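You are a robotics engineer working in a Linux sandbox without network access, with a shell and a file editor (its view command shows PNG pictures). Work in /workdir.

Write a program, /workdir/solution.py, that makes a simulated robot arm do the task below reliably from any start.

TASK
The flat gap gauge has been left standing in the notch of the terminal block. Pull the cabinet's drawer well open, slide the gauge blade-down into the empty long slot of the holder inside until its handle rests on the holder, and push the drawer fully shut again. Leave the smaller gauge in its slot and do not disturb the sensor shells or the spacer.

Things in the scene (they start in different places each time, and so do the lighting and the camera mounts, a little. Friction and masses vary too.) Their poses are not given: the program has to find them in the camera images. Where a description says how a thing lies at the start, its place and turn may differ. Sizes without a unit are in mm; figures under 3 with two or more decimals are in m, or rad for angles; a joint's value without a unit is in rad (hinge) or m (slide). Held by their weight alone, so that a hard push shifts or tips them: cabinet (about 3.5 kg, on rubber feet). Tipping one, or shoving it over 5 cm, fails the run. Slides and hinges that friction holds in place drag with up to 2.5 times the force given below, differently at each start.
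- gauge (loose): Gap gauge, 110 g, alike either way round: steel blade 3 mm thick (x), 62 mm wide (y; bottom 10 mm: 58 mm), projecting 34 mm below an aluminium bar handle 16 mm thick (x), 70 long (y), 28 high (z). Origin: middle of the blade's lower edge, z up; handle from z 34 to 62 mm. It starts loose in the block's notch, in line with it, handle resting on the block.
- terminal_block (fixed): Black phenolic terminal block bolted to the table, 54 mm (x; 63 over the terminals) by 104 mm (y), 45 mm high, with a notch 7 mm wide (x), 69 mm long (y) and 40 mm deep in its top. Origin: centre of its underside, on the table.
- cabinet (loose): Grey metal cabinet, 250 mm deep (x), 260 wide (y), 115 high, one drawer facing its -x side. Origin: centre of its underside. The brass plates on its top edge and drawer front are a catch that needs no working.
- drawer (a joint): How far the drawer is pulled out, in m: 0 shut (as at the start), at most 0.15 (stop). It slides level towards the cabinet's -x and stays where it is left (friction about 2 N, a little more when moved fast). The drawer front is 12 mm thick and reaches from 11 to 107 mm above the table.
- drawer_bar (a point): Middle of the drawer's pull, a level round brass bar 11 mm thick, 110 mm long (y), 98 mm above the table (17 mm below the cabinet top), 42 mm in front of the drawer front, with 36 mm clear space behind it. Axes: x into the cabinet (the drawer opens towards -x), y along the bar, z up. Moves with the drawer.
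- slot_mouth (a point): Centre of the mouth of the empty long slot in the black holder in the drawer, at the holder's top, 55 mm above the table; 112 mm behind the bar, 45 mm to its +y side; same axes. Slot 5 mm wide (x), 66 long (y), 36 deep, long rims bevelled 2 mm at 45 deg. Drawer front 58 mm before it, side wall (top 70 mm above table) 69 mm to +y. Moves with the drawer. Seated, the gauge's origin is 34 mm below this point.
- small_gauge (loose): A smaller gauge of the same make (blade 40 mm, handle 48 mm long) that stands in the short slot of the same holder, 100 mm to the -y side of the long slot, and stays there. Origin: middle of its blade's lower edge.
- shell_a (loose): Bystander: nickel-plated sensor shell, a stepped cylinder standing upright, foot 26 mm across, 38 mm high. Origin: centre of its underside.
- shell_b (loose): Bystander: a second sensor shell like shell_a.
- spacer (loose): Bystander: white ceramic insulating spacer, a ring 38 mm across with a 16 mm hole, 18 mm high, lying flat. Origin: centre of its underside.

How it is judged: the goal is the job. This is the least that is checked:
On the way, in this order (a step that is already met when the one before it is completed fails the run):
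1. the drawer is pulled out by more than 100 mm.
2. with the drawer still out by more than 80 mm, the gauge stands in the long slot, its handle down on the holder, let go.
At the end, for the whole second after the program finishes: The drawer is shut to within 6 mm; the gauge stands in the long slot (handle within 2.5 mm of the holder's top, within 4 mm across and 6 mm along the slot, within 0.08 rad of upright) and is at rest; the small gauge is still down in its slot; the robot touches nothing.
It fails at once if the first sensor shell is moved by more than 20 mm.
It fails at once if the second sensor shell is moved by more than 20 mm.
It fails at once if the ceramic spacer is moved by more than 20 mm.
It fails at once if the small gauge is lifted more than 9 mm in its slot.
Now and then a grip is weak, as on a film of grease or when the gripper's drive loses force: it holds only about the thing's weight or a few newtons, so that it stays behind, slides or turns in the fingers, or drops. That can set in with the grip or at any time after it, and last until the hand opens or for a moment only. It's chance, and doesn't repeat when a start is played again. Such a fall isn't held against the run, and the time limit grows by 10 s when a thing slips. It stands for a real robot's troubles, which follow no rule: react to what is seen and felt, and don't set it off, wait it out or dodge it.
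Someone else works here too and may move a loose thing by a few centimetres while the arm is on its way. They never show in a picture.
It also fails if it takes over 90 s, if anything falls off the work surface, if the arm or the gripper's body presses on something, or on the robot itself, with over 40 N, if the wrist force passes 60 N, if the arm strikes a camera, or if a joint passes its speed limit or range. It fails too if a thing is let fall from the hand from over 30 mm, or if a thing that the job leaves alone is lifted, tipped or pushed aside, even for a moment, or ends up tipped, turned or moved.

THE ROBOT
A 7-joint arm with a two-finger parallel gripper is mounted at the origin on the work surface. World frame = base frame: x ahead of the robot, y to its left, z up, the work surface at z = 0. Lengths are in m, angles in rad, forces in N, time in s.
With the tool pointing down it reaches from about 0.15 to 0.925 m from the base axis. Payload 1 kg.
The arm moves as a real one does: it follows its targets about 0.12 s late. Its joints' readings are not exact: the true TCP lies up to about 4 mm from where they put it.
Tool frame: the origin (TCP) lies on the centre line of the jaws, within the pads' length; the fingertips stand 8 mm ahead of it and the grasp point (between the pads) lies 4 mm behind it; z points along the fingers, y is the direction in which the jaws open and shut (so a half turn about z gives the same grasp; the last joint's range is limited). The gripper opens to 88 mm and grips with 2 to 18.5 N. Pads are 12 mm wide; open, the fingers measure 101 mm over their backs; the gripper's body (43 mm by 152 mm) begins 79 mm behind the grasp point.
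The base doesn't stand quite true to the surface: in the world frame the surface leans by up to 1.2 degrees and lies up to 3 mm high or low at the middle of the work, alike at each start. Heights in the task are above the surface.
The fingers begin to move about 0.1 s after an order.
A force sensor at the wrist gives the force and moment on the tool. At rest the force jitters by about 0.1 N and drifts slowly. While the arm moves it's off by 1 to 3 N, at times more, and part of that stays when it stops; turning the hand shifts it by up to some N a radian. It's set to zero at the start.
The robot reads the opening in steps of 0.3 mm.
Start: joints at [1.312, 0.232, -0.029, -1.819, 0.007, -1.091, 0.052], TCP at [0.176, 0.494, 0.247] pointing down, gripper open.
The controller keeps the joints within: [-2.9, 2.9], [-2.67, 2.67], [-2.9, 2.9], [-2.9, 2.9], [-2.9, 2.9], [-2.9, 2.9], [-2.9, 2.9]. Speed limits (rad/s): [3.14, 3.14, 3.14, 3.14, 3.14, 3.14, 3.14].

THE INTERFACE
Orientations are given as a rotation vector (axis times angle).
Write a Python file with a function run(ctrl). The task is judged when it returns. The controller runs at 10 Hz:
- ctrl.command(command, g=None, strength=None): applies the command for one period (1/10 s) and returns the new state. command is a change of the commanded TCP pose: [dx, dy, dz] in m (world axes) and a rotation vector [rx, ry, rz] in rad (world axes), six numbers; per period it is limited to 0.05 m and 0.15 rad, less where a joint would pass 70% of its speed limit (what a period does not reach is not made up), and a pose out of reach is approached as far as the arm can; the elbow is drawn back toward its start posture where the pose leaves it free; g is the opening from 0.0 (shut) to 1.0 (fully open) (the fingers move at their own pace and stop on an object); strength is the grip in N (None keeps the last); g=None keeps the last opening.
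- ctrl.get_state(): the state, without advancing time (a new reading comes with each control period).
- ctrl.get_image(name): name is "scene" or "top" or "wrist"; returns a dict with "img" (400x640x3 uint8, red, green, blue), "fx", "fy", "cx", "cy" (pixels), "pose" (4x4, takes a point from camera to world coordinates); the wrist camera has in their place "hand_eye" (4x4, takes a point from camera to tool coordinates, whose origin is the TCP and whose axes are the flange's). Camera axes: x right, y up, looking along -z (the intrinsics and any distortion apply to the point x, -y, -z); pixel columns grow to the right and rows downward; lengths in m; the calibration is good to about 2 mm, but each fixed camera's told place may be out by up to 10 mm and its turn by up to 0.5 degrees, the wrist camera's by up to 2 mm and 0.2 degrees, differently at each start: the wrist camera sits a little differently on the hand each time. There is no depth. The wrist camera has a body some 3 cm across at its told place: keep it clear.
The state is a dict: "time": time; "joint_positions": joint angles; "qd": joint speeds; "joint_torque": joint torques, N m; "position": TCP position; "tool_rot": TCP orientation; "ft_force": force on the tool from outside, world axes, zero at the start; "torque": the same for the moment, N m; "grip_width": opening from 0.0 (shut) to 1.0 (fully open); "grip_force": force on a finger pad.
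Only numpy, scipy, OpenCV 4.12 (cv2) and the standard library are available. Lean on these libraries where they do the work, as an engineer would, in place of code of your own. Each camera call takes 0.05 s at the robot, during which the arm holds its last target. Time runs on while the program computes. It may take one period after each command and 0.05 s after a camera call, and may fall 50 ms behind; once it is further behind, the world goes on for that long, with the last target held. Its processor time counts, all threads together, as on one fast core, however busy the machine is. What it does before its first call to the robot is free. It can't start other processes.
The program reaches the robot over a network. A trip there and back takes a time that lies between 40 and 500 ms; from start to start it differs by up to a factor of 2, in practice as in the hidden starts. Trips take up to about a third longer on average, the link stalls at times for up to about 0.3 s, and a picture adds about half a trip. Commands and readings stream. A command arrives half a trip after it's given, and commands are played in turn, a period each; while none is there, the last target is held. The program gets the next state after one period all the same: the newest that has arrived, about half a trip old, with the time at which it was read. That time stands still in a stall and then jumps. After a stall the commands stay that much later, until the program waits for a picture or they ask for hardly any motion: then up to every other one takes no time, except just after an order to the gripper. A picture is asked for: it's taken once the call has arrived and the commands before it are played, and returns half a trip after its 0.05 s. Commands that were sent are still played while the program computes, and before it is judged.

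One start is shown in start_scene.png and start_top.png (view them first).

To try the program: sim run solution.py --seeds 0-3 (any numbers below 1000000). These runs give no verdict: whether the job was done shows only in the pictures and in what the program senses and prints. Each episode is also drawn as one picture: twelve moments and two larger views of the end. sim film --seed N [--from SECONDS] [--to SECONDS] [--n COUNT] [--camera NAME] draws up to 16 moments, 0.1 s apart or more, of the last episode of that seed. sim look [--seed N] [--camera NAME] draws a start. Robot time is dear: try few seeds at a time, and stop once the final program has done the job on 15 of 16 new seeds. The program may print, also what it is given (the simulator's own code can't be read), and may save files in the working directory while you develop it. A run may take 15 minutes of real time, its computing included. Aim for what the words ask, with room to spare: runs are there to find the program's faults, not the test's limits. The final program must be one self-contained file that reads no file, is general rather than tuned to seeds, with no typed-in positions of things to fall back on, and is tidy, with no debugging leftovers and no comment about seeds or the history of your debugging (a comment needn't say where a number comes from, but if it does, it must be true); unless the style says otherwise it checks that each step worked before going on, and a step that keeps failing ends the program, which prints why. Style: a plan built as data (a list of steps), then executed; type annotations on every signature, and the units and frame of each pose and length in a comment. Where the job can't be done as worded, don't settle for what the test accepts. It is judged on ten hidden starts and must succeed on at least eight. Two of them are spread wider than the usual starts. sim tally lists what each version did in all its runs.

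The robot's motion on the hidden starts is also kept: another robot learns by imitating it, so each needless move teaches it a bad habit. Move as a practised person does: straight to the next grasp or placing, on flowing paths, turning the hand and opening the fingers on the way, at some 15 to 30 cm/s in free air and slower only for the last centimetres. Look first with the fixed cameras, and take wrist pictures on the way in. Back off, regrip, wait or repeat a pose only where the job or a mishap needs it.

View /workdir/start_scene.png

View /workdir/start_top.png

```bash
cd /workdir; ls -la; sim --help; sim run --help; sim look --help; sim film --help; nproc; python3 -V
```

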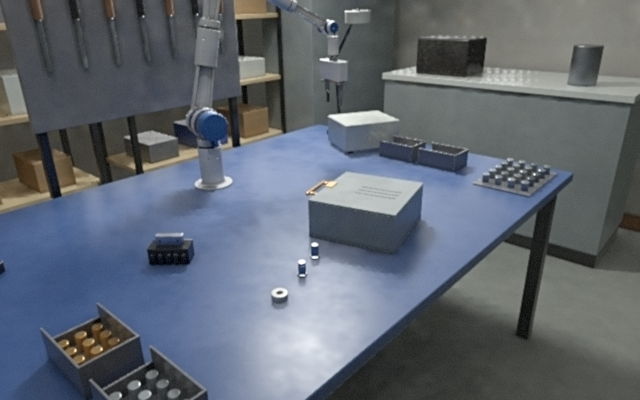

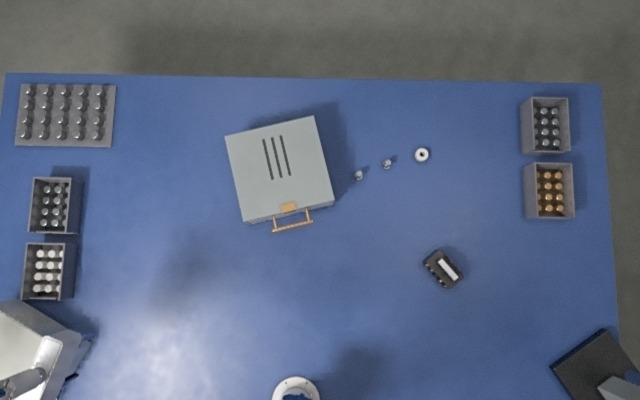

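```text
total 644
drwxr-xr-x  3 agent agent   4096 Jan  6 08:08 .
drwxr-xr-x 23 root  root    4096 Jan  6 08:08 ..
drwxr-xr-x  2 agent agent   4096 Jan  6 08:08 pics
-rw-r--r--  1 agent agent 335759 Jan  1  1970 start_scene.png
-rw-r--r--  1 agent agent 308178 Jan  1  1970 start_top.png
usage: sim [-h] {run,look,film,tally} ...

positional arguments:
  {run,look,film,tally}

options:
  -h, --help            show this help message and exit
usage: sim run [-h] [--seeds SEEDS] [--film] program

positional arguments:
  program

options:
  -h, --help     show this help message and exit
  --seeds SEEDS
  --film
usage: sim look [-h] [--seed SEED] [--camera CAMERA]

options:
  -h, --help       show this help message and exit
  --seed SEED
  --camera CAMERA
usage: sim film [-h] [--seed SEED] [--from START] [--to STOP] [--n N]
                [--camera CAMERA]

options:
  -h, --help       show this help message and exit
  --seed SEED
  --from START
  --to STOP
  --n N
  --camera CAMERA
4
Python 3.13.15
```

```bash
cd /workdir; for s in 0 1 2 3 4 5; do sim look --seed $s; done; sim look --seed 0 --camera wrist; ls pics; sim tally; python3 -c "import cv2,scipy,numpy;print(cv2.__version__,scipy.__version__,numpy.__version__)"; python3 -c "import matplotlib"
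```

```text
picture: /workdir/pics/look_1.png
picture: /workdir/pics/look_2.png
picture: /workdir/pics/look_3.png
picture: /workdir/pics/look_4.png
picture: /workdir/pics/look_5.png
picture: /workdir/pics/look_6.png
picture: /workdir/pics/look_7.png
look_1.png
look_2.png
look_3.png
look_4.png
look_5.png
look_6.png
look_7.png
no runs yet
4.12.0 1.16.1 2.3.5
Traceback (most recent call last):
  File "<string>", line 1, in <module>
    import matplotlib
ModuleNotFoundError: No module named 'matplotlib'
```

View /workdir/pics/look_1.png

View /workdir/pics/look_7.png

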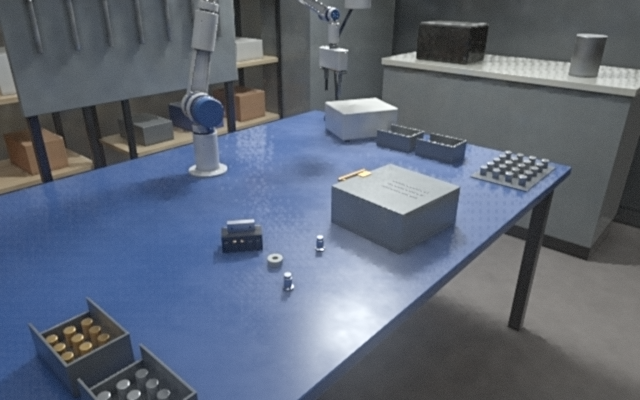

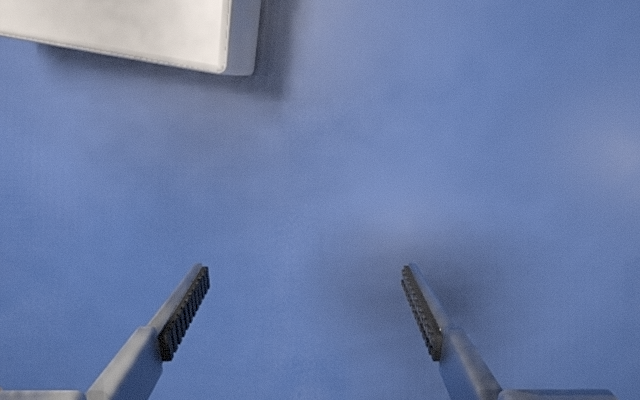

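```bash
cd /workdir; mkdir -p d; for s in $(seq 0 23); do f=$(sim look --seed $s --camera top | awk '{print $2}'); cp $f d/top_$s.png; done
cat > probe.py <<'E'
import numpy as np, pickle
def run(ctrl):
    out={}
    print(ctrl.get_state())
    for n in ("top","scene","wrist"):
        d=ctrl.get_image(n); out[n]=d
        print(n,{k:(np.round(v,4) if k!='img' else 0) for k,v in d.items()}, ctrl.get_state()['time'])
    pickle.dump(out,open('d/probe.pkl','wb'))
E
sim run probe.py --seeds 0
python3 -c "
import cv2,numpy as np
im=[cv2.imread(f'd/top_{s}.png') for s in range(24)]
print(im[0].shape)
im=[i[60:400,120:560] for i in im]
for k in range(2):
  cv2.imwrite(f'd/m{k}.png',np.vstack([np.hstack(im[12*k+4*r:12*k+4*r+4]) for r in range(3)]))
"
```

```text
seed 0: ran (1.92 s)
  peaks (forces smoothed over 0.04 s; joint_speed as a share of its limit): {'wrist_N': 0.01, 'joint_speed': 0.0}
  printed:
    {'time': 0.0, 'joint_positions': array([ 1.31150027,  0.23150592, -0.02861186, -1.82031286,  0.00759821,
           -1.09068829,  0.05210969]), 'qd': array([-0.00141124, -0.00069868, -0.00040215, -0.00044599,  0.00047145,
            0.00253354,  0.0004515 ]), 'joint_torque': array([ -0.09551997, -13.24523429,  -0.40873716,   5.80600675,
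            -0.2306426 ,   0.01741472,   0.02766441]), 'position': array([0.17625261, 0.49409819, 0.24612396]), 'tool_rot': array([ 2.56745712e+00,  1.80982507e+00, -1.16971788e-03]), 'ft_force': array([0., 0., 0.]), 'torque': array([-0.00330733, -0.0021393 , -0.00497474]), 'grip_force': 0.0, 'grip_width': 1.0014185201997277}
    top {'img': 0, 'fx': np.float64(407.5599), 'fy': np.float64(407.5599), 'cx': np.float64(315.3592), 'cy': np.float64(204.2633), 'pose': array([[-0.0102,  0.9865, -0.1632,  0.4057],
           [-0.9999, -0.0108, -0.0033, -0.0788],
           [-0.005 ,  0.1632,  0.9866,  1.2098],
           [ 0.    ,  0.    ,  0.    ,  1.    ]])} 0.15
    scene {'img': 0, 'fx': np.float64(480.7664), 'fy': np.float64(480.7664), 'cx': np.float64(314.4989), 'cy': np.float64(202.4121), 'pose': array([[ 0.7477, -0.2704,  0.6064,  1.3948],
           [ 0.664 ,  0.3006, -0.6847, -0.9801],
           [ 0.0028,  0.9146,  0.4043,  0.6287],
           [ 0.    ,  0.    ,  0.    ,  1.    ]])} 0.3833
    wrist {'img': 0, 'fx': np.float64(358.9435), 'fy': np.float64(358.9435), 'cx': np.float64(318.2308), 'cy': np.float64(197.9744), 'hand_eye': array([[ 6.000e-04,  9.500e-01,  3.122e-01,  8.370e-02],
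           [ 1.000e+00, -3.000e-04, -8.000e-04,  7.400e-03],
           [-7.000e-04,  3.122e-01, -9.500e-01, -1.399e-01],
           [ 0.000e+00,  0.000e+00,  0.000e+00,  1.000e+00]])} 0.575
1 run
(400, 640, 3)
```

View /workdir/d/m0.png

View /workdir/d/m1.png

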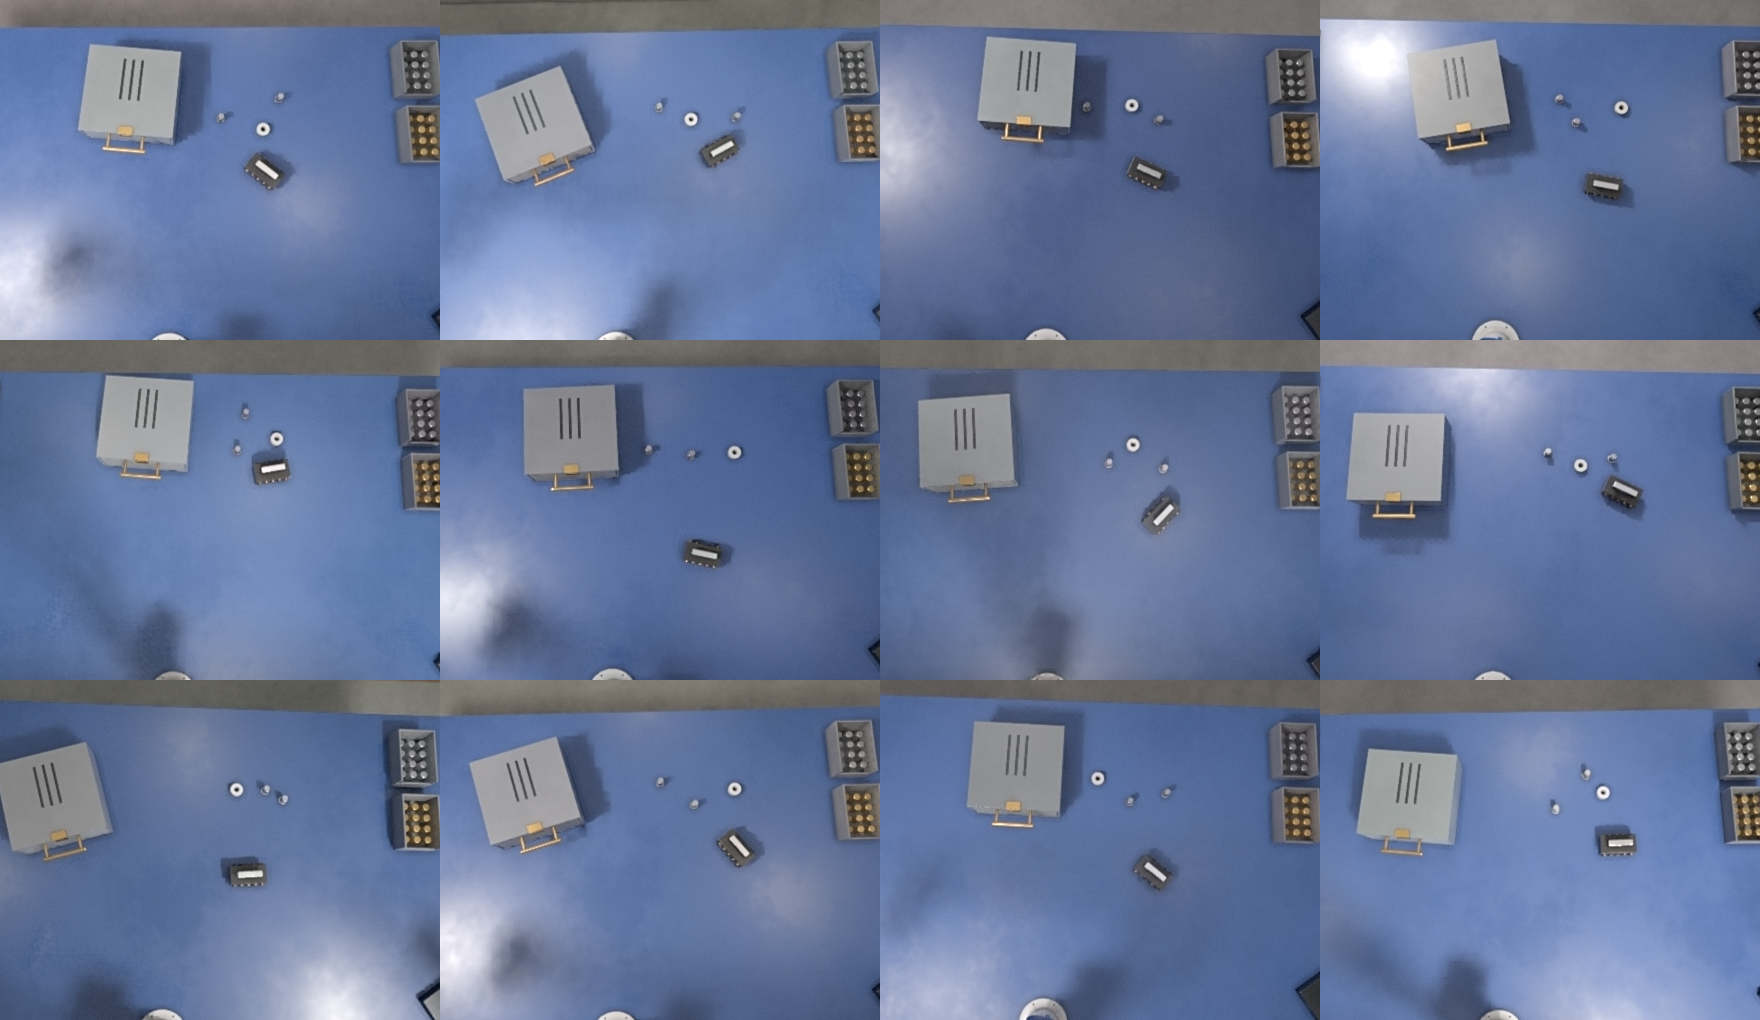

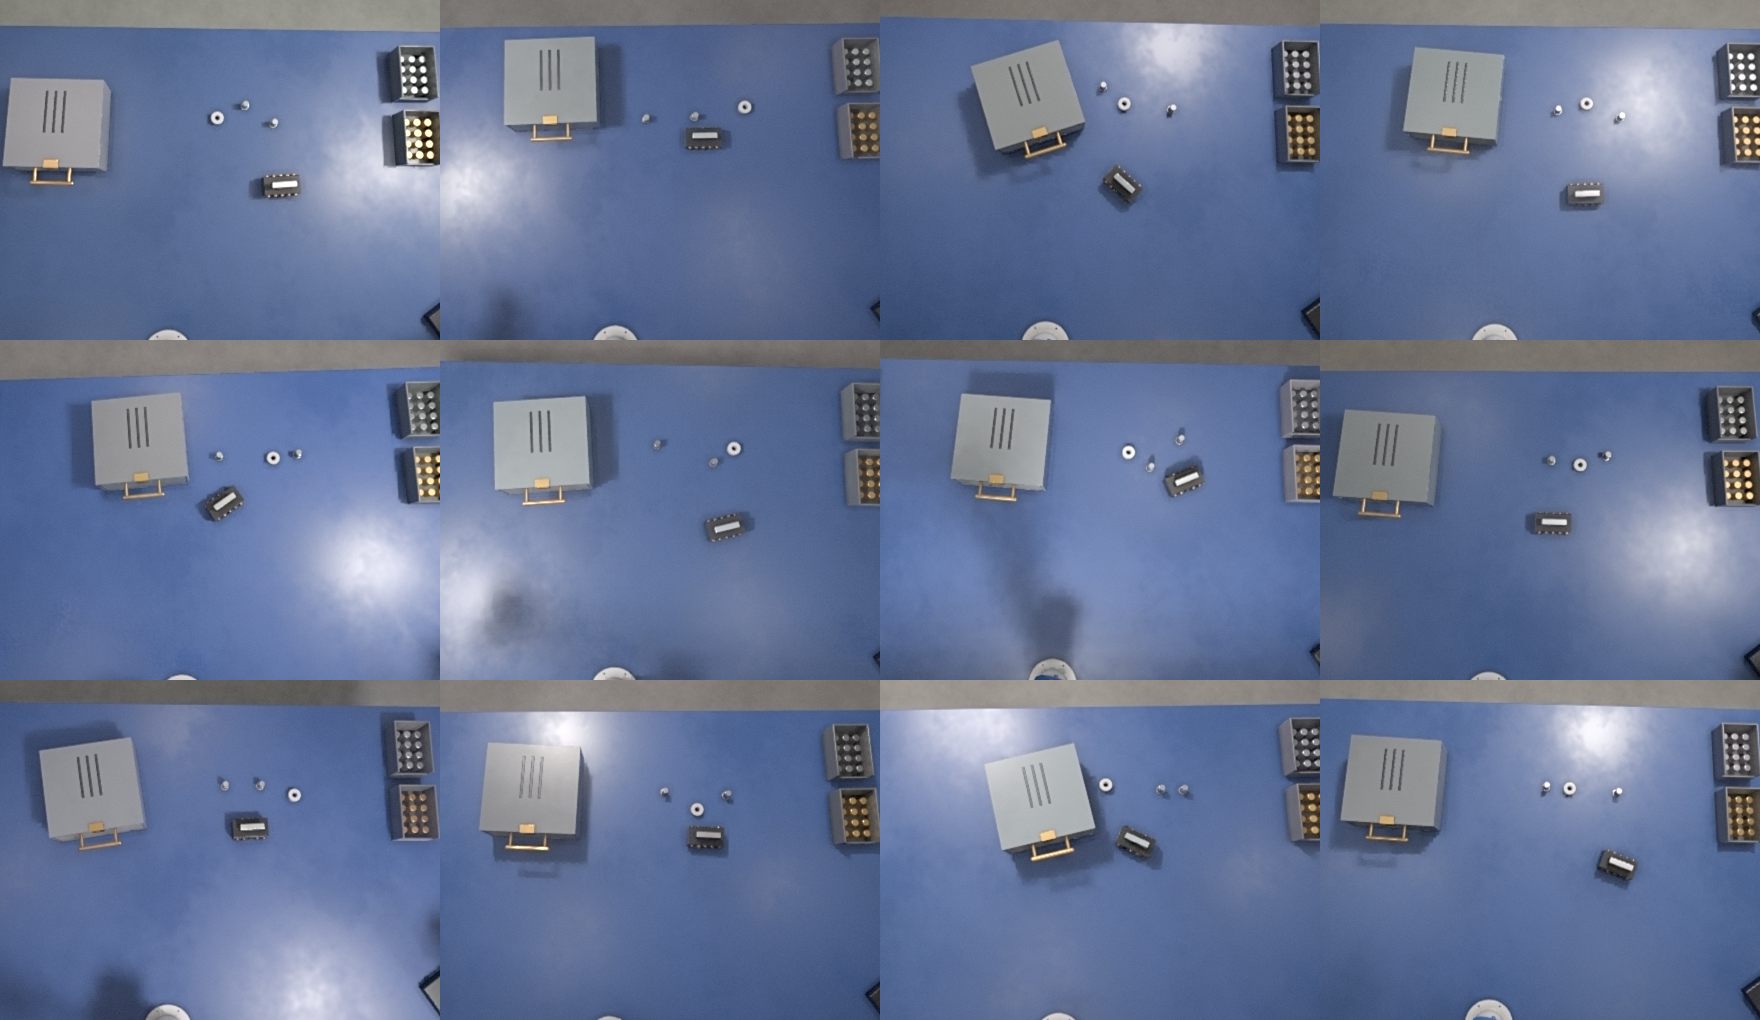

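```bash
cd /workdir; cat > t1.py <<'E'
import cv2,numpy as np,pickle
d=pickle.load(open('d/probe.pkl','rb'))['top']
def rect(d,z,x0,x1,y0,y1,res):
    X,Y=np.meshgrid(np.arange(x1,x0,-res),np.arange(y1,y0,-res),indexing='ij')
    P=np.stack([X,Y,X*0+z],-1); T=d['pose']; C=(P-T[:3,3])@T[:3,:3]
    u=d['cx']+d['fx']*C[...,0]/-C[...,2]; v=d['cy']+d['fy']*C[...,1]/C[...,2]
    return cv2.remap(d['img'],u.astype('f4'),v.astype('f4'),cv2.INTER_CUBIC)
cv2.imwrite('d/a.png',rect(d,0.105,0.35,0.95,-0.45,0.3,0.0005)[...,::-1])
for s in range(0,24,3):
    im=cv2.imread(f'd/top_{s}.png')
E
python3 t1.py
```

View /workdir/d/a.png

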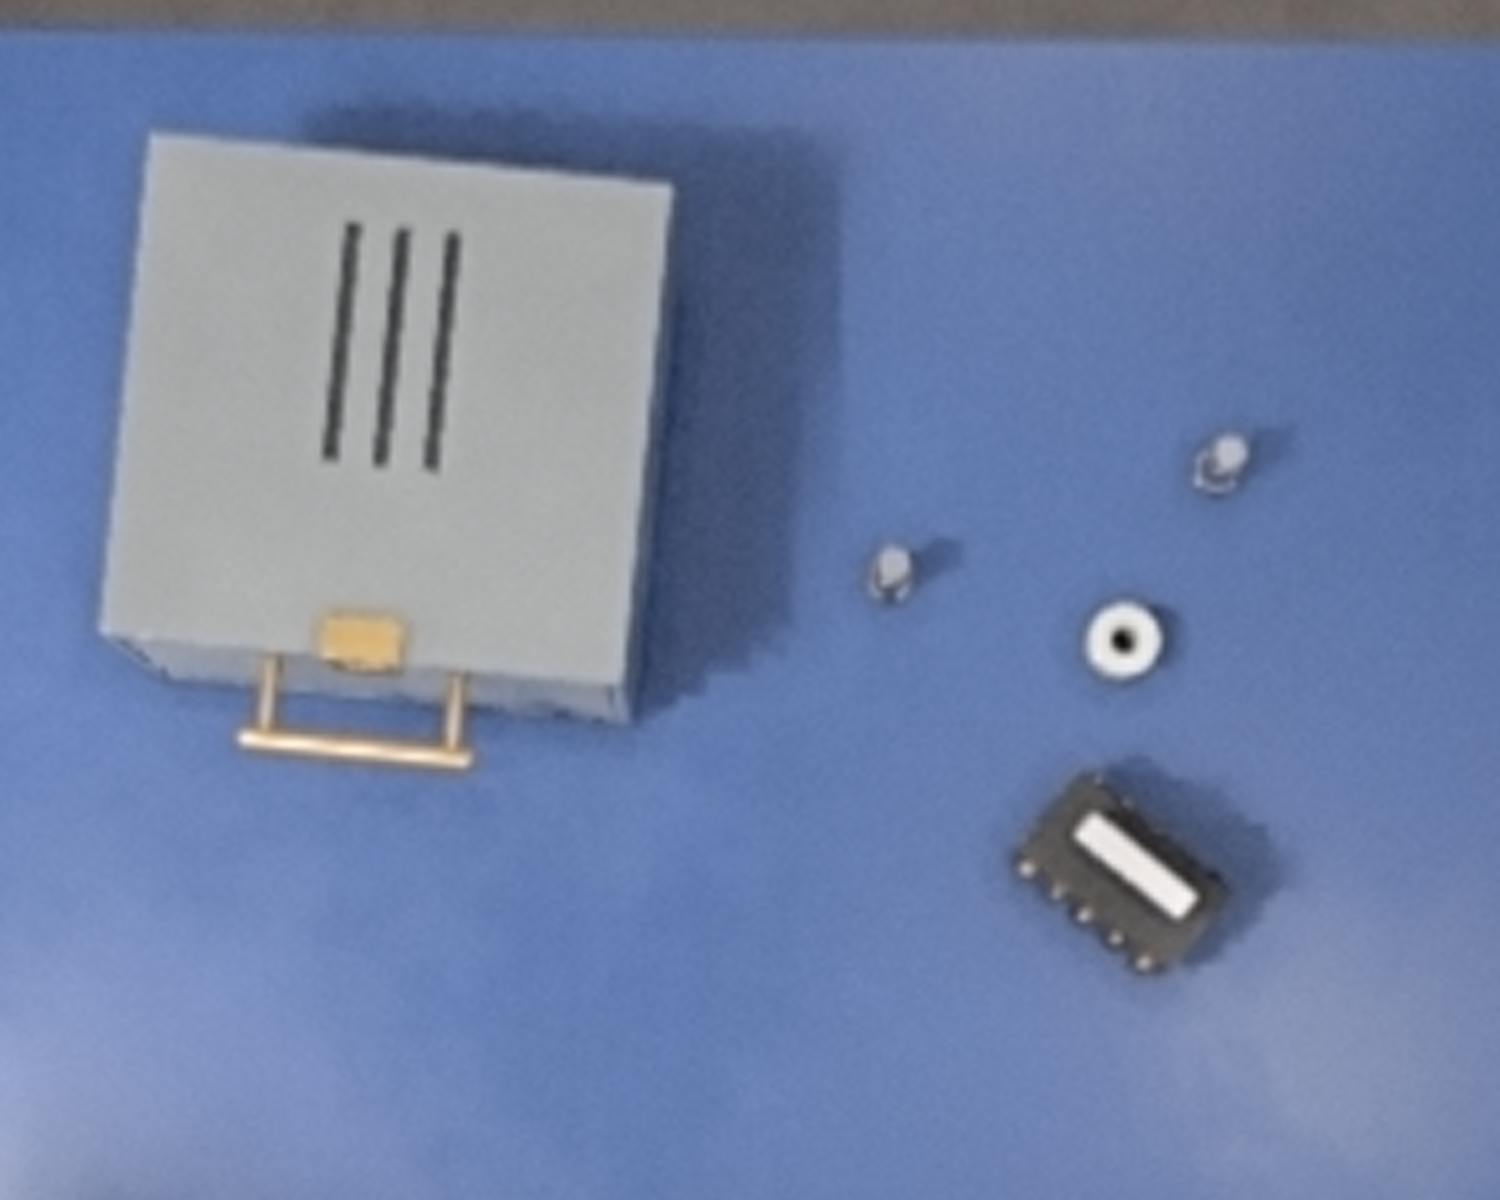

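```bash
cd /workdir; cat > vis0.py <<'E'
import cv2,numpy as np,pickle,time
cv2.setNumThreads(1)
def proj(d,P):
    T=d['pose']; C=(P-T[:3,3])@T[:3,:3]
    return np.stack([d['cx']+d['fx']*C[...,0]/-C[...,2], d['cy']+d['fy']*C[...,1]/C[...,2]],-1)
def plan_view(d,z,c,half,res):
    xs=c[0]+np.arange(-half[0],half[0],res); ys=c[1]+np.arange(-half[1],half[1],res)
    X,Y=np.meshgrid(xs,ys,indexing='ij')
    uv=proj(d,np.stack([X,Y,X*0+z],-1)).astype('f4')
    return cv2.remap(d['img'],uv,None,cv2.INTER_LINEAR,borderMode=cv2.BORDER_REPLICATE).astype('f4'),xs,ys
def templ(rects,half,res,yaw):
    g=np.arange(-half,half+1)*res; X,Y=np.meshgrid(g,g,indexing='ij')
    c,s=np.cos(yaw),np.sin(yaw); u=c*X+s*Y; v=-s*X+c*Y
    t=np.zeros(X.shape,'f4')
    for x0,x1,y0,y1,w in rects:
        t+=w*np.clip(np.minimum(u-x0,x1-u)/res+.5,0,1)*np.clip(np.minimum(v-y0,y1-v)/res+.5,0,1)
    return t
BAR=[(-.0055,.0055,-.055,.055,1),(.0055,.04,.043,.051,.7),(.0055,.04,-.051,-.043,.7),(.042,.07,-.021,.021,.7)]
GA=[(-.008,.008,-.035,.035,2),(-.027,.027,-.052,.052,-1)]
def search(f,xs,ys,rects,rad,res,yaws):
    h=int(rad/res); best=[]
    for y in yaws:
        r=cv2.matchTemplate(f,templ(rects,h,res,y),cv2.TM_CCOEFF_NORMED)
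        _,m,_,l=cv2.minMaxLoc(r); best.append((m,xs[l[1]+h],ys[l[0]+h],y))
    best.sort(reverse=True); b=best[0]
    o=[q[0] for q in best if np.hypot(q[1]-b[1],q[2]-b[2])>.08]
    return b,max(o+[0])
def coarse(d):
    res=.004
    im,xs,ys=plan_view(d,.1,(.55,0),(.4,.6),res)
    f=np.clip(im[...,0]-im[...,2],0,60)+np.random.rand(*im.shape[:2]).astype('f4')*3
    b=search(f,xs,ys,BAR,.075,res,np.arange(-1.05,1.06,.1))
    im,xs,ys=plan_view(d,.073,(.55,0),(.4,.6),res)
    g=search(np.minimum(im[...,2],140)+np.random.rand(*im.shape[:2]).astype('f4')*3,xs,ys,GA,.064,res,np.arange(-1.57,1.57,.13))
    return b,g
if __name__=='__main__':
    d=pickle.load(open('d/probe.pkl','rb'))['top']
    for s in range(24):
        d['img']=cv2.imread(f'd/top_{s}.png')[...,::-1].copy(); t=time.time()
        b,g=coarse(d); print(s,np.round(b[0],3),round(b[1],2),np.round(g[0],3),round(g[1],2),round(time.time()-t,3))
E
python3 vis0.py
```

```text
0 [ 0.82   0.578  0.124 -0.05 ] 0 [ 0.765  0.522 -0.272 -0.66 ] 0.45 0.131
1 [0.792 0.502 0.148 0.35 ] 0 [ 0.774  0.578 -0.316  0.51 ] 0.45 0.092
2 [ 0.863  0.606  0.072 -0.05 ] 0 [ 0.727  0.514 -0.28  -0.4  ] 0.37 0.091
3 [0.9   0.586 0.06  0.15 ] 0 [ 0.694  0.478 -0.324 -0.14 ] 0.45 0.09
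4 [ 0.772  0.614  0.076 -0.05 ] 0 [ 0.723  0.638 -0.292  0.12 ] 0.47 0.09
5 [0.773 0.582 0.1   0.05 ] 0 [ 0.768  0.398 -0.264 -0.27 ] 0.4 0.09
6 [0.789 0.55  0.22  0.05 ] 0 [ 0.614  0.506 -0.316  0.77 ] 0.4 0.092
7 [ 0.878  0.506  0.26  -0.05 ] 0 [ 0.488  0.578 -0.38  -0.4  ] 0.43 0.092
8 [0.77  0.51  0.284 0.25 ] 0 [ 0.67   0.454 -0.216 -0.01 ] 0.38 0.09
9 [0.825 0.534 0.184 0.35 ] 0 [ 0.696  0.53  -0.364 -0.92 ] 0.42 0.093
10 [ 0.813  0.59   0.1   -0.05 ] 0 [ 0.728  0.462 -0.292 -0.66 ] 0.44 0.091
11 [ 0.694  0.518  0.24  -0.05 ] 0 [ 0.692  0.538 -0.36  -0.01 ] 0.41 0.092
12 [ 0.812  0.49   0.32  -0.05 ] 0 [ 0.551  0.478 -0.308 -0.01 ] 0.44 0.094
13 [0.836 0.61  0.16  0.05 ] 0 [ 0.713  0.618 -0.272 -0.01 ] 0.43 0.091
14 [0.882 0.574 0.008 0.35 ] 0 [ 0.618  0.482 -0.208 -0.79 ] 0.43 0.091
15 [ 0.851  0.574  0.112 -0.05 ] 0 [ 0.538  0.454 -0.264 -0.01 ] 0.36 0.092
16 [0.767 0.558 0.072 0.05 ] 0 [ 0.747  0.542 -0.152  0.64 ] 0.46 0.09
17 [0.846 0.542 0.18  0.05 ] 0 [ 0.777  0.47  -0.324  0.25 ] 0.43 0.091
18 [ 0.837  0.554  0.144 -0.05 ] 0 [ 0.708  0.606 -0.388  0.38 ] 0.46 0.063
19 [ 0.77  0.51  0.3  -0.05] 0 [ 0.748  0.486 -0.18  -0.01 ] 0.43 0.075
20 [0.789 0.534 0.188 0.15 ] 0 [ 0.721  0.586 -0.228 -0.01 ] 0.35 0.098
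21 [ 0.837  0.53   0.224 -0.05 ] 0 [ 0.617  0.562 -0.276 -0.01 ] 0.37 0.104
22 [ 0.893  0.506 -0.012  0.25 ] 0 [ 0.623  0.546 -0.248 -0.4  ] 0.43 0.095
23 [ 0.826  0.554  0.28  -0.05 ] 0 [ 0.513  0.482 -0.36  -0.4  ] 0.43 0.104
```

```bash
cd /workdir; cat > ex1.py <<'E'
import numpy as np,pickle,sys
from scipy.spatial.transform import Rotation as R
E
sed -n '1,/^if __name__/p' vis0.py | head -n -1 >> ex1.py; cat >> ex1.py <<'E'
def Rt(yaw): return R.from_rotvec([0,0,yaw])*R.from_rotvec([np.pi,0,0])
def run(ctrl):
    log=[];pics=[]
    s=ctrl.get_state(); cur={'p':s['position'].copy(),'R':R.from_rotvec(s['tool_rot'])}
    def pic(n):
        s0=ctrl.get_state(); d=ctrl.get_image(n); d['s0']=s0; d['s']=ctrl.get_state(); d['name']=n; pics.append(d); return d
    def go(p,yaw,v=.25,g=None,hold=3):
        p=np.array(p); dr=(Rt(yaw)*cur['R'].inv()).as_rotvec(); dp=p-cur['p']
        n=int(max(np.linalg.norm(dp)/v*15,np.linalg.norm(dr)*13,5)); u=np.linspace(0,1,n+1); u=3*u**2-2*u**3
        for k in list(np.diff(u))+[0]*hold:
            cur['p']=cur['p']+k*dp
            log.append((cur['p'].copy(),ctrl.command(np.r_[k*dp,k*dr],g)))
        cur['R']=Rt(yaw)
    d=pic('top'); pic('scene'); pic('wrist'); b,g=coarse(d); b=b[0]; g=g[0]
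    go([b[1]-.02,b[2]+.03,.2],b[3]+np.pi/2,g=.5); pic('wrist')
    go([b[1],b[2],.145],b[3]+np.pi/2); pic('wrist'); pic('top'); pic('scene')
    go([g[1],g[2]+.03,.17],g[3]+np.pi/2,g=.4); pic('wrist')
    go([g[1],g[2],.11],g[3]+np.pi/2); pic('wrist'); pic('top'); pic('scene')
    pickle.dump((log,pics),open('d/ex1_%d.pkl'%int(b[1]*1e3),'wb')); print(b,g)
E
sim run ex1.py --seeds 0; sim run ex1.py --seeds 12;  ls d/*.pkl
```

```text
seed 0: ran (11.12 s, 0.06 s of it while the program computed)
  peaks (forces smoothed over 0.04 s; joint_speed as a share of its limit): {'wrist_N': 0.47, 'joint_speed': 0.22}
  printed:
    (0.8187385201454163, np.float64(0.5780000000000004), np.float64(0.12400000000000067), np.float64(-0.050000000000000266)) (0.7631272673606873, np.float64(0.5220000000000004), np.float64(-0.2719999999999997), np.float64(-0.6599999999999993))
seed 0 drawn, picture: /workdir/pics/film_2_0.png
1 run
seed 12: ran (11.51 s, 0.06 s of it while the program computed)
  peaks (forces smoothed over 0.04 s; joint_speed as a share of its limit): {'wrist_N': 0.49, 'joint_speed': 0.24}
  printed:
    (0.8186482191085815, np.float64(0.4780000000000003), np.float64(0.32800000000000085), np.float64(-0.050000000000000266)) (0.5478671193122864, np.float64(0.4740000000000003), np.float64(-0.3079999999999997), np.float64(0.12000000000000144))
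seed 12 drawn, picture: /workdir/pics/film_3_12.png
1 run
d/ex1_478.pkl
d/ex1_578.pkl
d/probe.pkl
```

```bash
cd /workdir; python3 -c "
import pickle,cv2,numpy as np
np.set_printoptions(precision=4,suppress=True,linewidth=200)
rows=[]
for f in ('578','478'):
  log,p=pickle.load(open(f'd/ex1_{f}.pkl','rb'))
  w=[q for q in p if q['name']=='wrist']
  print(w[0]['hand_eye'],w[0]['fx'],w[0]['cx'],w[0]['cy'])
  for q in p: print(q['name'],q['s0']['time'],q['s']['time'],q['s0']['position'],q['s']['position'])
  rows.append(np.vstack([q['img'] for q in w[1:]]))
for c,s in log[:60]: print(round(s['time'],3),c,s['position']-c,s['ft_force'],s['grip_width'].__round__(3),s['joint_positions'])
cv2.imwrite('d/a.png',np.hstack(rows)[...,::-1])
"
```

View /workdir/d/a.png

```text
[[ 0.0006  0.95    0.3122  0.0837]
 [ 1.     -0.0003 -0.0008  0.0074]
 [-0.0007  0.3122 -0.95   -0.1399]
 [ 0.      0.      0.      1.    ]] 358.9435169953501 318.2307687806914 197.97436930331216
top 0.0 0.15 [0.1763 0.4941 0.2461] [0.1763 0.4941 0.2461]
scene 0.15 0.3833 [0.1763 0.4941 0.2461] [0.1763 0.4941 0.2461]
wrist 0.3833 0.575 [0.1763 0.4941 0.2461] [0.1763 0.4941 0.2461]
wrist 3.9417 4.1583 [0.558  0.1545 0.2003] [0.5586 0.1549 0.1998]
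wrist 4.9417 5.1667 [0.5778 0.1241 0.1453] [0.5781 0.1247 0.1446]
top 5.1667 5.375 [0.5781 0.1247 0.1446] [0.5782 0.1246 0.1451]
scene 5.375 5.5917 [0.5782 0.1246 0.1451] [0.5782 0.1245 0.1453]
wrist 8.1 8.3083 [ 0.5221 -0.2416  0.1699] [ 0.5231 -0.2415  0.1702]
wrist 9.1 9.325 [ 0.5216 -0.2716  0.1103] [ 0.5222 -0.2714  0.1096]
top 9.325 9.575 [ 0.5222 -0.2714  0.1096] [ 0.5223 -0.2715  0.1102]
scene 9.575 9.7667 [ 0.5223 -0.2715  0.1102] [ 0.5222 -0.2716  0.1103]
[[ 0.0006  0.95    0.3122  0.0837]
 [ 1.     -0.0003 -0.0008  0.0074]
 [-0.0007  0.3122 -0.95   -0.1399]
 [ 0.      0.      0.      1.    ]] 358.9435169953501 318.2307687806914 197.97436930331216
top 0.0 0.1417 [0.1763 0.4941 0.2461] [0.1763 0.4941 0.2461]
scene 0.1417 0.3583 [0.1763 0.4941 0.2461] [0.1763 0.4941 0.2461]
wrist 0.3583 0.6083 [0.1763 0.4941 0.2461] [0.1763 0.4941 0.2461]
wrist 2.7 3.125 [0.4575 0.3578 0.2007] [0.458  0.3586 0.2004]
wrist 3.9083 4.125 [0.478  0.3282 0.1456] [0.4781 0.3287 0.145 ]
top 4.125 4.35 [0.4781 0.3287 0.145 ] [0.4781 0.3285 0.1448]
scene 4.35 4.5667 [0.4781 0.3285 0.1448] [0.4782 0.3284 0.1452]
wrist 8.4667 8.7 [ 0.4742 -0.2773  0.1702] [ 0.4748 -0.2776  0.1699]
wrist 9.5 9.7167 [ 0.4739 -0.3075  0.1104] [ 0.4743 -0.3074  0.1097]
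top 9.7167 9.9583 [ 0.4743 -0.3074  0.1097] [ 0.4743 -0.3075  0.1102]
scene 9.9583 10.1667 [ 0.4743 -0.3075  0.1102] [ 0.4743 -0.3076  0.1104]
0.758 [0.1788 0.4929 0.2457] [-0.0025  0.0012  0.0004] [-0.0554 -0.1341  0.0638] 1.001 [ 1.3115  0.2315 -0.0286 -1.8203  0.0076 -1.0907  0.0521]
0.867 [0.1859 0.4894 0.2445] [-0.0096  0.0047  0.0016] [-0.2222  0.257   0.1015] 1.001 [ 1.3114  0.2315 -0.0286 -1.8203  0.0076 -1.0907  0.0511]
0.95 [0.1971 0.484  0.2427] [-0.0197  0.0098  0.0034] [-0.3648  0.2008  0.2059] 0.915 [ 1.3093  0.2315 -0.0286 -1.8203  0.0076 -1.0902  0.0448]
1.058 [0.2118 0.4769 0.2403] [-0.0285  0.0147  0.0054] [-1.188   0.2225  0.0048] 0.703 [ 1.2994  0.2315 -0.0313 -1.8215  0.0086 -1.0874  0.0241]
1.158 [0.2294 0.4684 0.2374] [-0.0357  0.0181  0.0069] [-0.4914  0.4464 -0.0937] 0.533 [ 1.2827  0.2315 -0.0375 -1.825   0.01   -1.0835 -0.0084]
1.258 [0.2493 0.4588 0.2342] [-0.0419  0.0211  0.0086] [ 0.0933  0.5083 -0.6482] 0.503 [ 1.26    0.2319 -0.0447 -1.8286  0.0119 -1.0783 -0.0527]
1.367 [0.2709 0.4484 0.2306] [-0.0453  0.0229  0.0094] [-0.3667 -0.2915  0.8522] 0.499 [ 1.2291  0.235  -0.0537 -1.8319  0.0146 -1.0716 -0.1122]
1.458 [0.2937 0.4373 0.2269] [-0.051   0.0256  0.0104] [ 0.6139 -0.0748  0.3981] 0.499 [ 1.1994  0.2395 -0.0618 -1.8335  0.017  -1.0658 -0.1676]
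1.567 [0.3171 0.426  0.2231] [-0.0527  0.0263  0.0105] [-1.1156  0.0752  0.2321] 0.499 [ 1.1606  0.2467 -0.0707 -1.8337  0.0202 -1.0587 -0.2399]
1.65 [0.3405 0.4148 0.2192] [-0.0581  0.028   0.0106] [-0.5663 -0.6386  0.5328] 0.499 [ 1.1272  0.2543 -0.0777 -1.8335  0.0229 -1.0534 -0.3001]
1.75 [0.3633 0.4037 0.2155] [-0.0581  0.0276  0.0103] [-1.5464 -0.4143 -0.1686] 0.499 [ 1.0846  0.2656 -0.0852 -1.8292  0.0262 -1.0474 -0.3749]
1.858 [0.385  0.3933 0.212 ] [-0.0545  0.0259  0.0098] [-0.0447 -0.493   0.36  ] 0.499 [ 1.0369  0.28   -0.0916 -1.8206  0.0298 -1.0417 -0.4562]
1.958 [0.4049 0.3837 0.2087] [-0.0514  0.0244  0.0093] [-0.1821  0.5276  0.3354] 0.499 [ 0.9928  0.295  -0.0957 -1.8102  0.0327 -1.0374 -0.5289]
2.058 [0.4224 0.3752 0.2058] [-0.047   0.0222  0.0085] [0.9163 0.3029 0.2093] 0.499 [ 0.9498  0.3108 -0.0979 -1.7977  0.0352 -1.0342 -0.5974]
2.158 [0.4371 0.3681 0.2034] [-0.0411  0.0193  0.0076] [ 0.877  -0.221  -0.2089] 0.499 [ 0.9093  0.3268 -0.0984 -1.7841  0.0372 -1.032  -0.6599]
2.233 [0.4483 0.3627 0.2016] [-0.0381  0.0176  0.0071] [ 0.6293  0.5724 -0.5988] 0.499 [ 0.8813  0.3384 -0.0984 -1.7736  0.0382 -1.031  -0.7019]
2.367 [0.4555 0.3592 0.2004] [-0.023   0.0094  0.0049] [ 0.2175 -0.8938 -0.9323] 0.499 [ 0.8382  0.3567 -0.0982 -1.756   0.039  -1.0301 -0.7637]
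2.467 [0.458 0.358 0.2  ] [-0.0132  0.0044  0.0033] [ 0.0598 -0.5211 -0.1388] 0.499 [ 0.8129  0.3677 -0.0955 -1.7451  0.0389 -1.0301 -0.7981]
2.558 [0.458 0.358 0.2  ] [-0.0055  0.0012  0.0019] [-0.0266 -0.1602 -0.0779] 0.499 [ 0.796   0.375  -0.0918 -1.7375  0.039  -1.0301 -0.8195]
2.667 [0.458 0.358 0.2  ] [-0.0011 -0.0001  0.0009] [ 0.0013  0.118  -0.0545] 0.499 [ 0.785   0.3797 -0.0867 -1.7326  0.0377 -1.0301 -0.8316]
2.7 [0.458 0.358 0.2  ] [-0.0005 -0.0002  0.0007] [-0.0916  0.1624 -0.2732] 0.499 [ 0.7832  0.3802 -0.0853 -1.732   0.0373 -1.0301 -0.833 ]
3.225 [0.4601 0.3549 0.1943] [-0.002   0.0036  0.0061] [-0.2829 -0.0507  0.0164] 0.499 [ 0.7753  0.3806 -0.0752 -1.7316  0.0332 -1.0301 -0.8329]
3.325 [0.465  0.3474 0.1806] [-0.0064  0.011   0.0196] [-0.0244  0.1126  0.2781] 0.499 [ 0.7742  0.3808 -0.0747 -1.7315  0.0331 -1.0287 -0.833 ]
3.417 [0.471  0.3386 0.1644] [-0.0098  0.0186  0.0326] [0.3342 0.2581 0.4505] 0.499 [ 0.7688  0.3843 -0.0736 -1.7347  0.0331 -1.0184 -0.8386]
3.525 [0.4759 0.3311 0.1507] [-0.0105  0.0189  0.0335] [-0.5559  0.3968  0.7159] 0.499 [ 0.7547  0.3964 -0.0732 -1.7492  0.034  -0.9931 -0.8534]
3.625 [0.478 0.328 0.145] [-0.0078  0.013   0.0234] [-0.298  -0.903  -0.3597] 0.499 [ 0.7373  0.4128 -0.0732 -1.7658  0.0359 -0.9633 -0.8712]
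3.725 [0.478 0.328 0.145] [-0.0034  0.0048  0.0097] [-0.2655 -0.8262 -0.3404] 0.499 [ 0.7214  0.428  -0.0732 -1.779   0.0374 -0.9378 -0.8864]
3.825 [0.478 0.328 0.145] [-0.0008  0.0009  0.0025] [-0.6217 -0.0629 -0.5115] 0.499 [ 0.7117  0.4361 -0.0713 -1.7856  0.0378 -0.9231 -0.8948]
3.908 [0.478 0.328 0.145] [-0.      0.0002  0.0006] [-0.0563  0.2255 -0.1723] 0.499 [ 0.7079  0.4379 -0.0691 -1.7876  0.0378 -0.9183 -0.8969]
4.675 [0.478  0.3266 0.1451] [0.0002 0.0018 0.0002] [-0.3828  0.2606 -0.1755] 0.499 [ 0.7034  0.4371 -0.0629 -1.7891  0.0342 -0.9159 -0.8954]
4.775 [0.478  0.3226 0.1452] [0.0003 0.0056 0.0001] [-0.114   0.2464 -0.0023] 0.499 [ 0.7028  0.4367 -0.0626 -1.7894  0.034  -0.9159 -0.8954]
4.875 [0.4779 0.3161 0.1455] [ 0.0002  0.0109 -0.0001] [-0.2112  0.1803  0.0507] 0.419 [ 0.7002  0.4353 -0.0612 -1.7915  0.0333 -0.9151 -0.8967]
4.975 [0.4779 0.3072 0.1459] [ 0.0003  0.0164 -0.0004] [-0.055   0.2224  0.2793] 0.401 [ 0.6949  0.4319 -0.0602 -1.7964  0.0327 -0.9133 -0.9023]
5.067 [0.4778 0.2962 0.1463] [ 0.0003  0.022  -0.0006] [-0.392   0.0264  0.0048] 0.401 [ 0.6874  0.4268 -0.0601 -1.8039  0.0323 -0.9111 -0.9112]
5.158 [0.4777 0.2831 0.1469] [ 0.0002  0.0278 -0.0008] [-0.3293  0.617   0.294 ] 0.401 [ 0.6776  0.42   -0.0601 -1.8137  0.0321 -0.9081 -0.9237]
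5.275 [0.4776 0.2682 0.1475] [-0.0001  0.0314 -0.0009] [0.2212 0.2713 0.0598] 0.401 [ 0.6618  0.4093 -0.0601 -1.8292  0.0322 -0.9034 -0.9449]
5.375 [0.4775 0.2515 0.1482] [ 0.      0.0354 -0.0011] [-0.2779  0.8447 -0.073 ] 0.401 [ 0.6455  0.3986 -0.0625 -1.8446  0.0323 -0.8988 -0.9677]
5.475 [0.4774 0.2333 0.1489] [ 0.0003  0.0385 -0.0012] [-1.5462 -0.433   0.5171] 0.401 [ 0.6265  0.3868 -0.0667 -1.8614  0.0333 -0.8938 -0.9946]
5.558 [0.4772 0.2137 0.1497] [ 0.0005  0.0444 -0.0014] [-0.2147  0.5173 -0.0695] 0.401 [ 0.6086  0.3763 -0.0705 -1.8762  0.0341 -0.8896 -1.02  ]
5.675 [0.4771 0.1928 0.1506] [ 0.0006  0.0445 -0.0014] [-0.3297 -0.3745 -1.5254] 0.401 [ 0.5807  0.3609 -0.0761 -1.8975  0.0355 -0.8839 -1.0603]
5.767 [0.477  0.1709 0.1515] [ 0.0006  0.0489 -0.0015] [-0.0477  0.6659  0.0197] 0.401 [ 0.5563  0.3486 -0.0813 -1.9143  0.0368 -0.8795 -1.0957]
5.875 [0.4768 0.148  0.1524] [ 0.0006  0.0496 -0.0015] [ 0.5792 -0.1663  0.6386] 0.401 [ 0.5247  0.3342 -0.0882 -1.9335  0.0385 -0.8749 -1.1417]
5.975 [0.4767 0.1243 0.1534] [ 0.0007  0.0515 -0.0016] [0.0123 0.092  0.0502] 0.401 [ 0.493   0.3214 -0.0954 -1.9503  0.0402 -0.8712 -1.1879]
6.075 [0.4765 0.1    0.1544] [ 0.0007  0.0532 -0.0017] [-0.5454 -0.278   0.3367] 0.401 [ 0.4588  0.3093 -0.1032 -1.9656  0.042  -0.8681 -1.2376]
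6.183 [0.4763 0.0753 0.1554] [ 0.0007  0.0525 -0.0016] [-0.7847  0.3828  0.5466] 0.401 [ 0.4191  0.2976 -0.1124 -1.98    0.0441 -0.8657 -1.2949]
6.267 [0.4762 0.0502 0.1565] [ 0.0007  0.0575 -0.0018] [-0.9977  1.0395  0.5118] 0.401 [ 0.3869  0.2897 -0.1198 -1.9894  0.0458 -0.8645 -1.3413]
6.375 [0.476  0.025  0.1575] [ 0.0007  0.0561 -0.0017] [-0.0791 -0.2066 -0.5454] 0.401 [ 0.3429  0.2811 -0.1297 -1.999   0.0482 -0.8638 -1.4041]
6.475 [ 0.4758 -0.0002  0.1585] [ 0.0008  0.0564 -0.0017] [ 1.3743  0.4879 -0.2103] 0.401 [ 0.3005  0.2751 -0.139  -2.0051  0.0505 -0.8638 -1.464 ]
6.575 [ 0.4757 -0.0253  0.1596] [ 0.001   0.0563 -0.0017] [-0.7521 -0.0519 -0.4945] 0.401 [ 0.2566  0.2712 -0.1481 -2.0083  0.053  -0.864  -1.5253]
6.658 [ 0.4755 -0.05    0.1606] [ 0.001   0.0601 -0.0019] [-0.2511 -0.5792  0.6697] 0.401 [ 0.2192  0.2695 -0.1553 -2.0088  0.0551 -0.8655 -1.577 ]
6.775 [ 0.4753 -0.0743  0.1616] [-0.0004  0.0563 -0.0024] [-0.0217  0.1689  1.1541] 0.401 [ 0.1685  0.2692 -0.1647 -2.0086  0.058  -0.8686 -1.6451]
6.875 [ 0.4752 -0.098   0.1626] [-0.0007  0.0576 -0.0019] [0.1145 0.6885 0.3221] 0.401 [ 0.1262  0.2695 -0.1707 -2.0047  0.0607 -0.872  -1.7024]
6.975 [ 0.475  -0.1209  0.1635] [-0.0006  0.0566 -0.0014] [ 0.4904  0.8162 -0.0548] 0.401 [ 0.081   0.2725 -0.1769 -1.9971  0.0634 -0.876  -1.7615]
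7.025 [ 0.4749 -0.1428  0.1644] [-0.0005  0.0666 -0.0018] [0.136  0.0286 0.06  ] 0.401 [ 0.0582  0.2751 -0.1795 -1.9924  0.0648 -0.8783 -1.7908]
7.167 [ 0.4748 -0.1637  0.1653] [-0.0007  0.0544 -0.0013] [-1.3242 -0.3614 -0.1748] 0.401 [-0.0059  0.2844 -0.1854 -1.9765  0.0685 -0.8855 -1.8709]
7.275 [ 0.4746 -0.1833  0.1661] [-0.0007  0.0498 -0.0011] [-0.9582 -0.4684 -0.1502] 0.401 [-0.0534  0.2933 -0.1879 -1.9619  0.0711 -0.8916 -1.9283]
7.375 [ 0.4745 -0.2015  0.1668] [-0.0008  0.0468 -0.001 ] [-0.1569 -0.1711  0.592 ] 0.401 [-0.0954  0.3023 -0.1889 -1.9471  0.0731 -0.8977 -1.9776]
7.475 [ 0.4744 -0.2182  0.1675] [-0.0009  0.0433 -0.0008] [0.0706 0.3137 0.7832] 0.401 [-0.1353  0.3119 -0.189  -1.9315  0.0748 -0.904  -2.023 ]
7.558 [ 0.4743 -0.2331  0.1681] [-0.0012  0.042  -0.0007] [ 0.5532 -0.4479 -0.3833] 0.401 [-0.1667  0.32   -0.189  -1.9182  0.0759 -0.9093 -2.0577]
7.675 [ 0.4742 -0.2462  0.1687] [-0.0019  0.0338 -0.0003] [ 0.0543 -0.4739  0.1201] 0.401 [-0.2076  0.3312 -0.1884 -1.8997  0.0768 -0.9166 -2.101 ]
```

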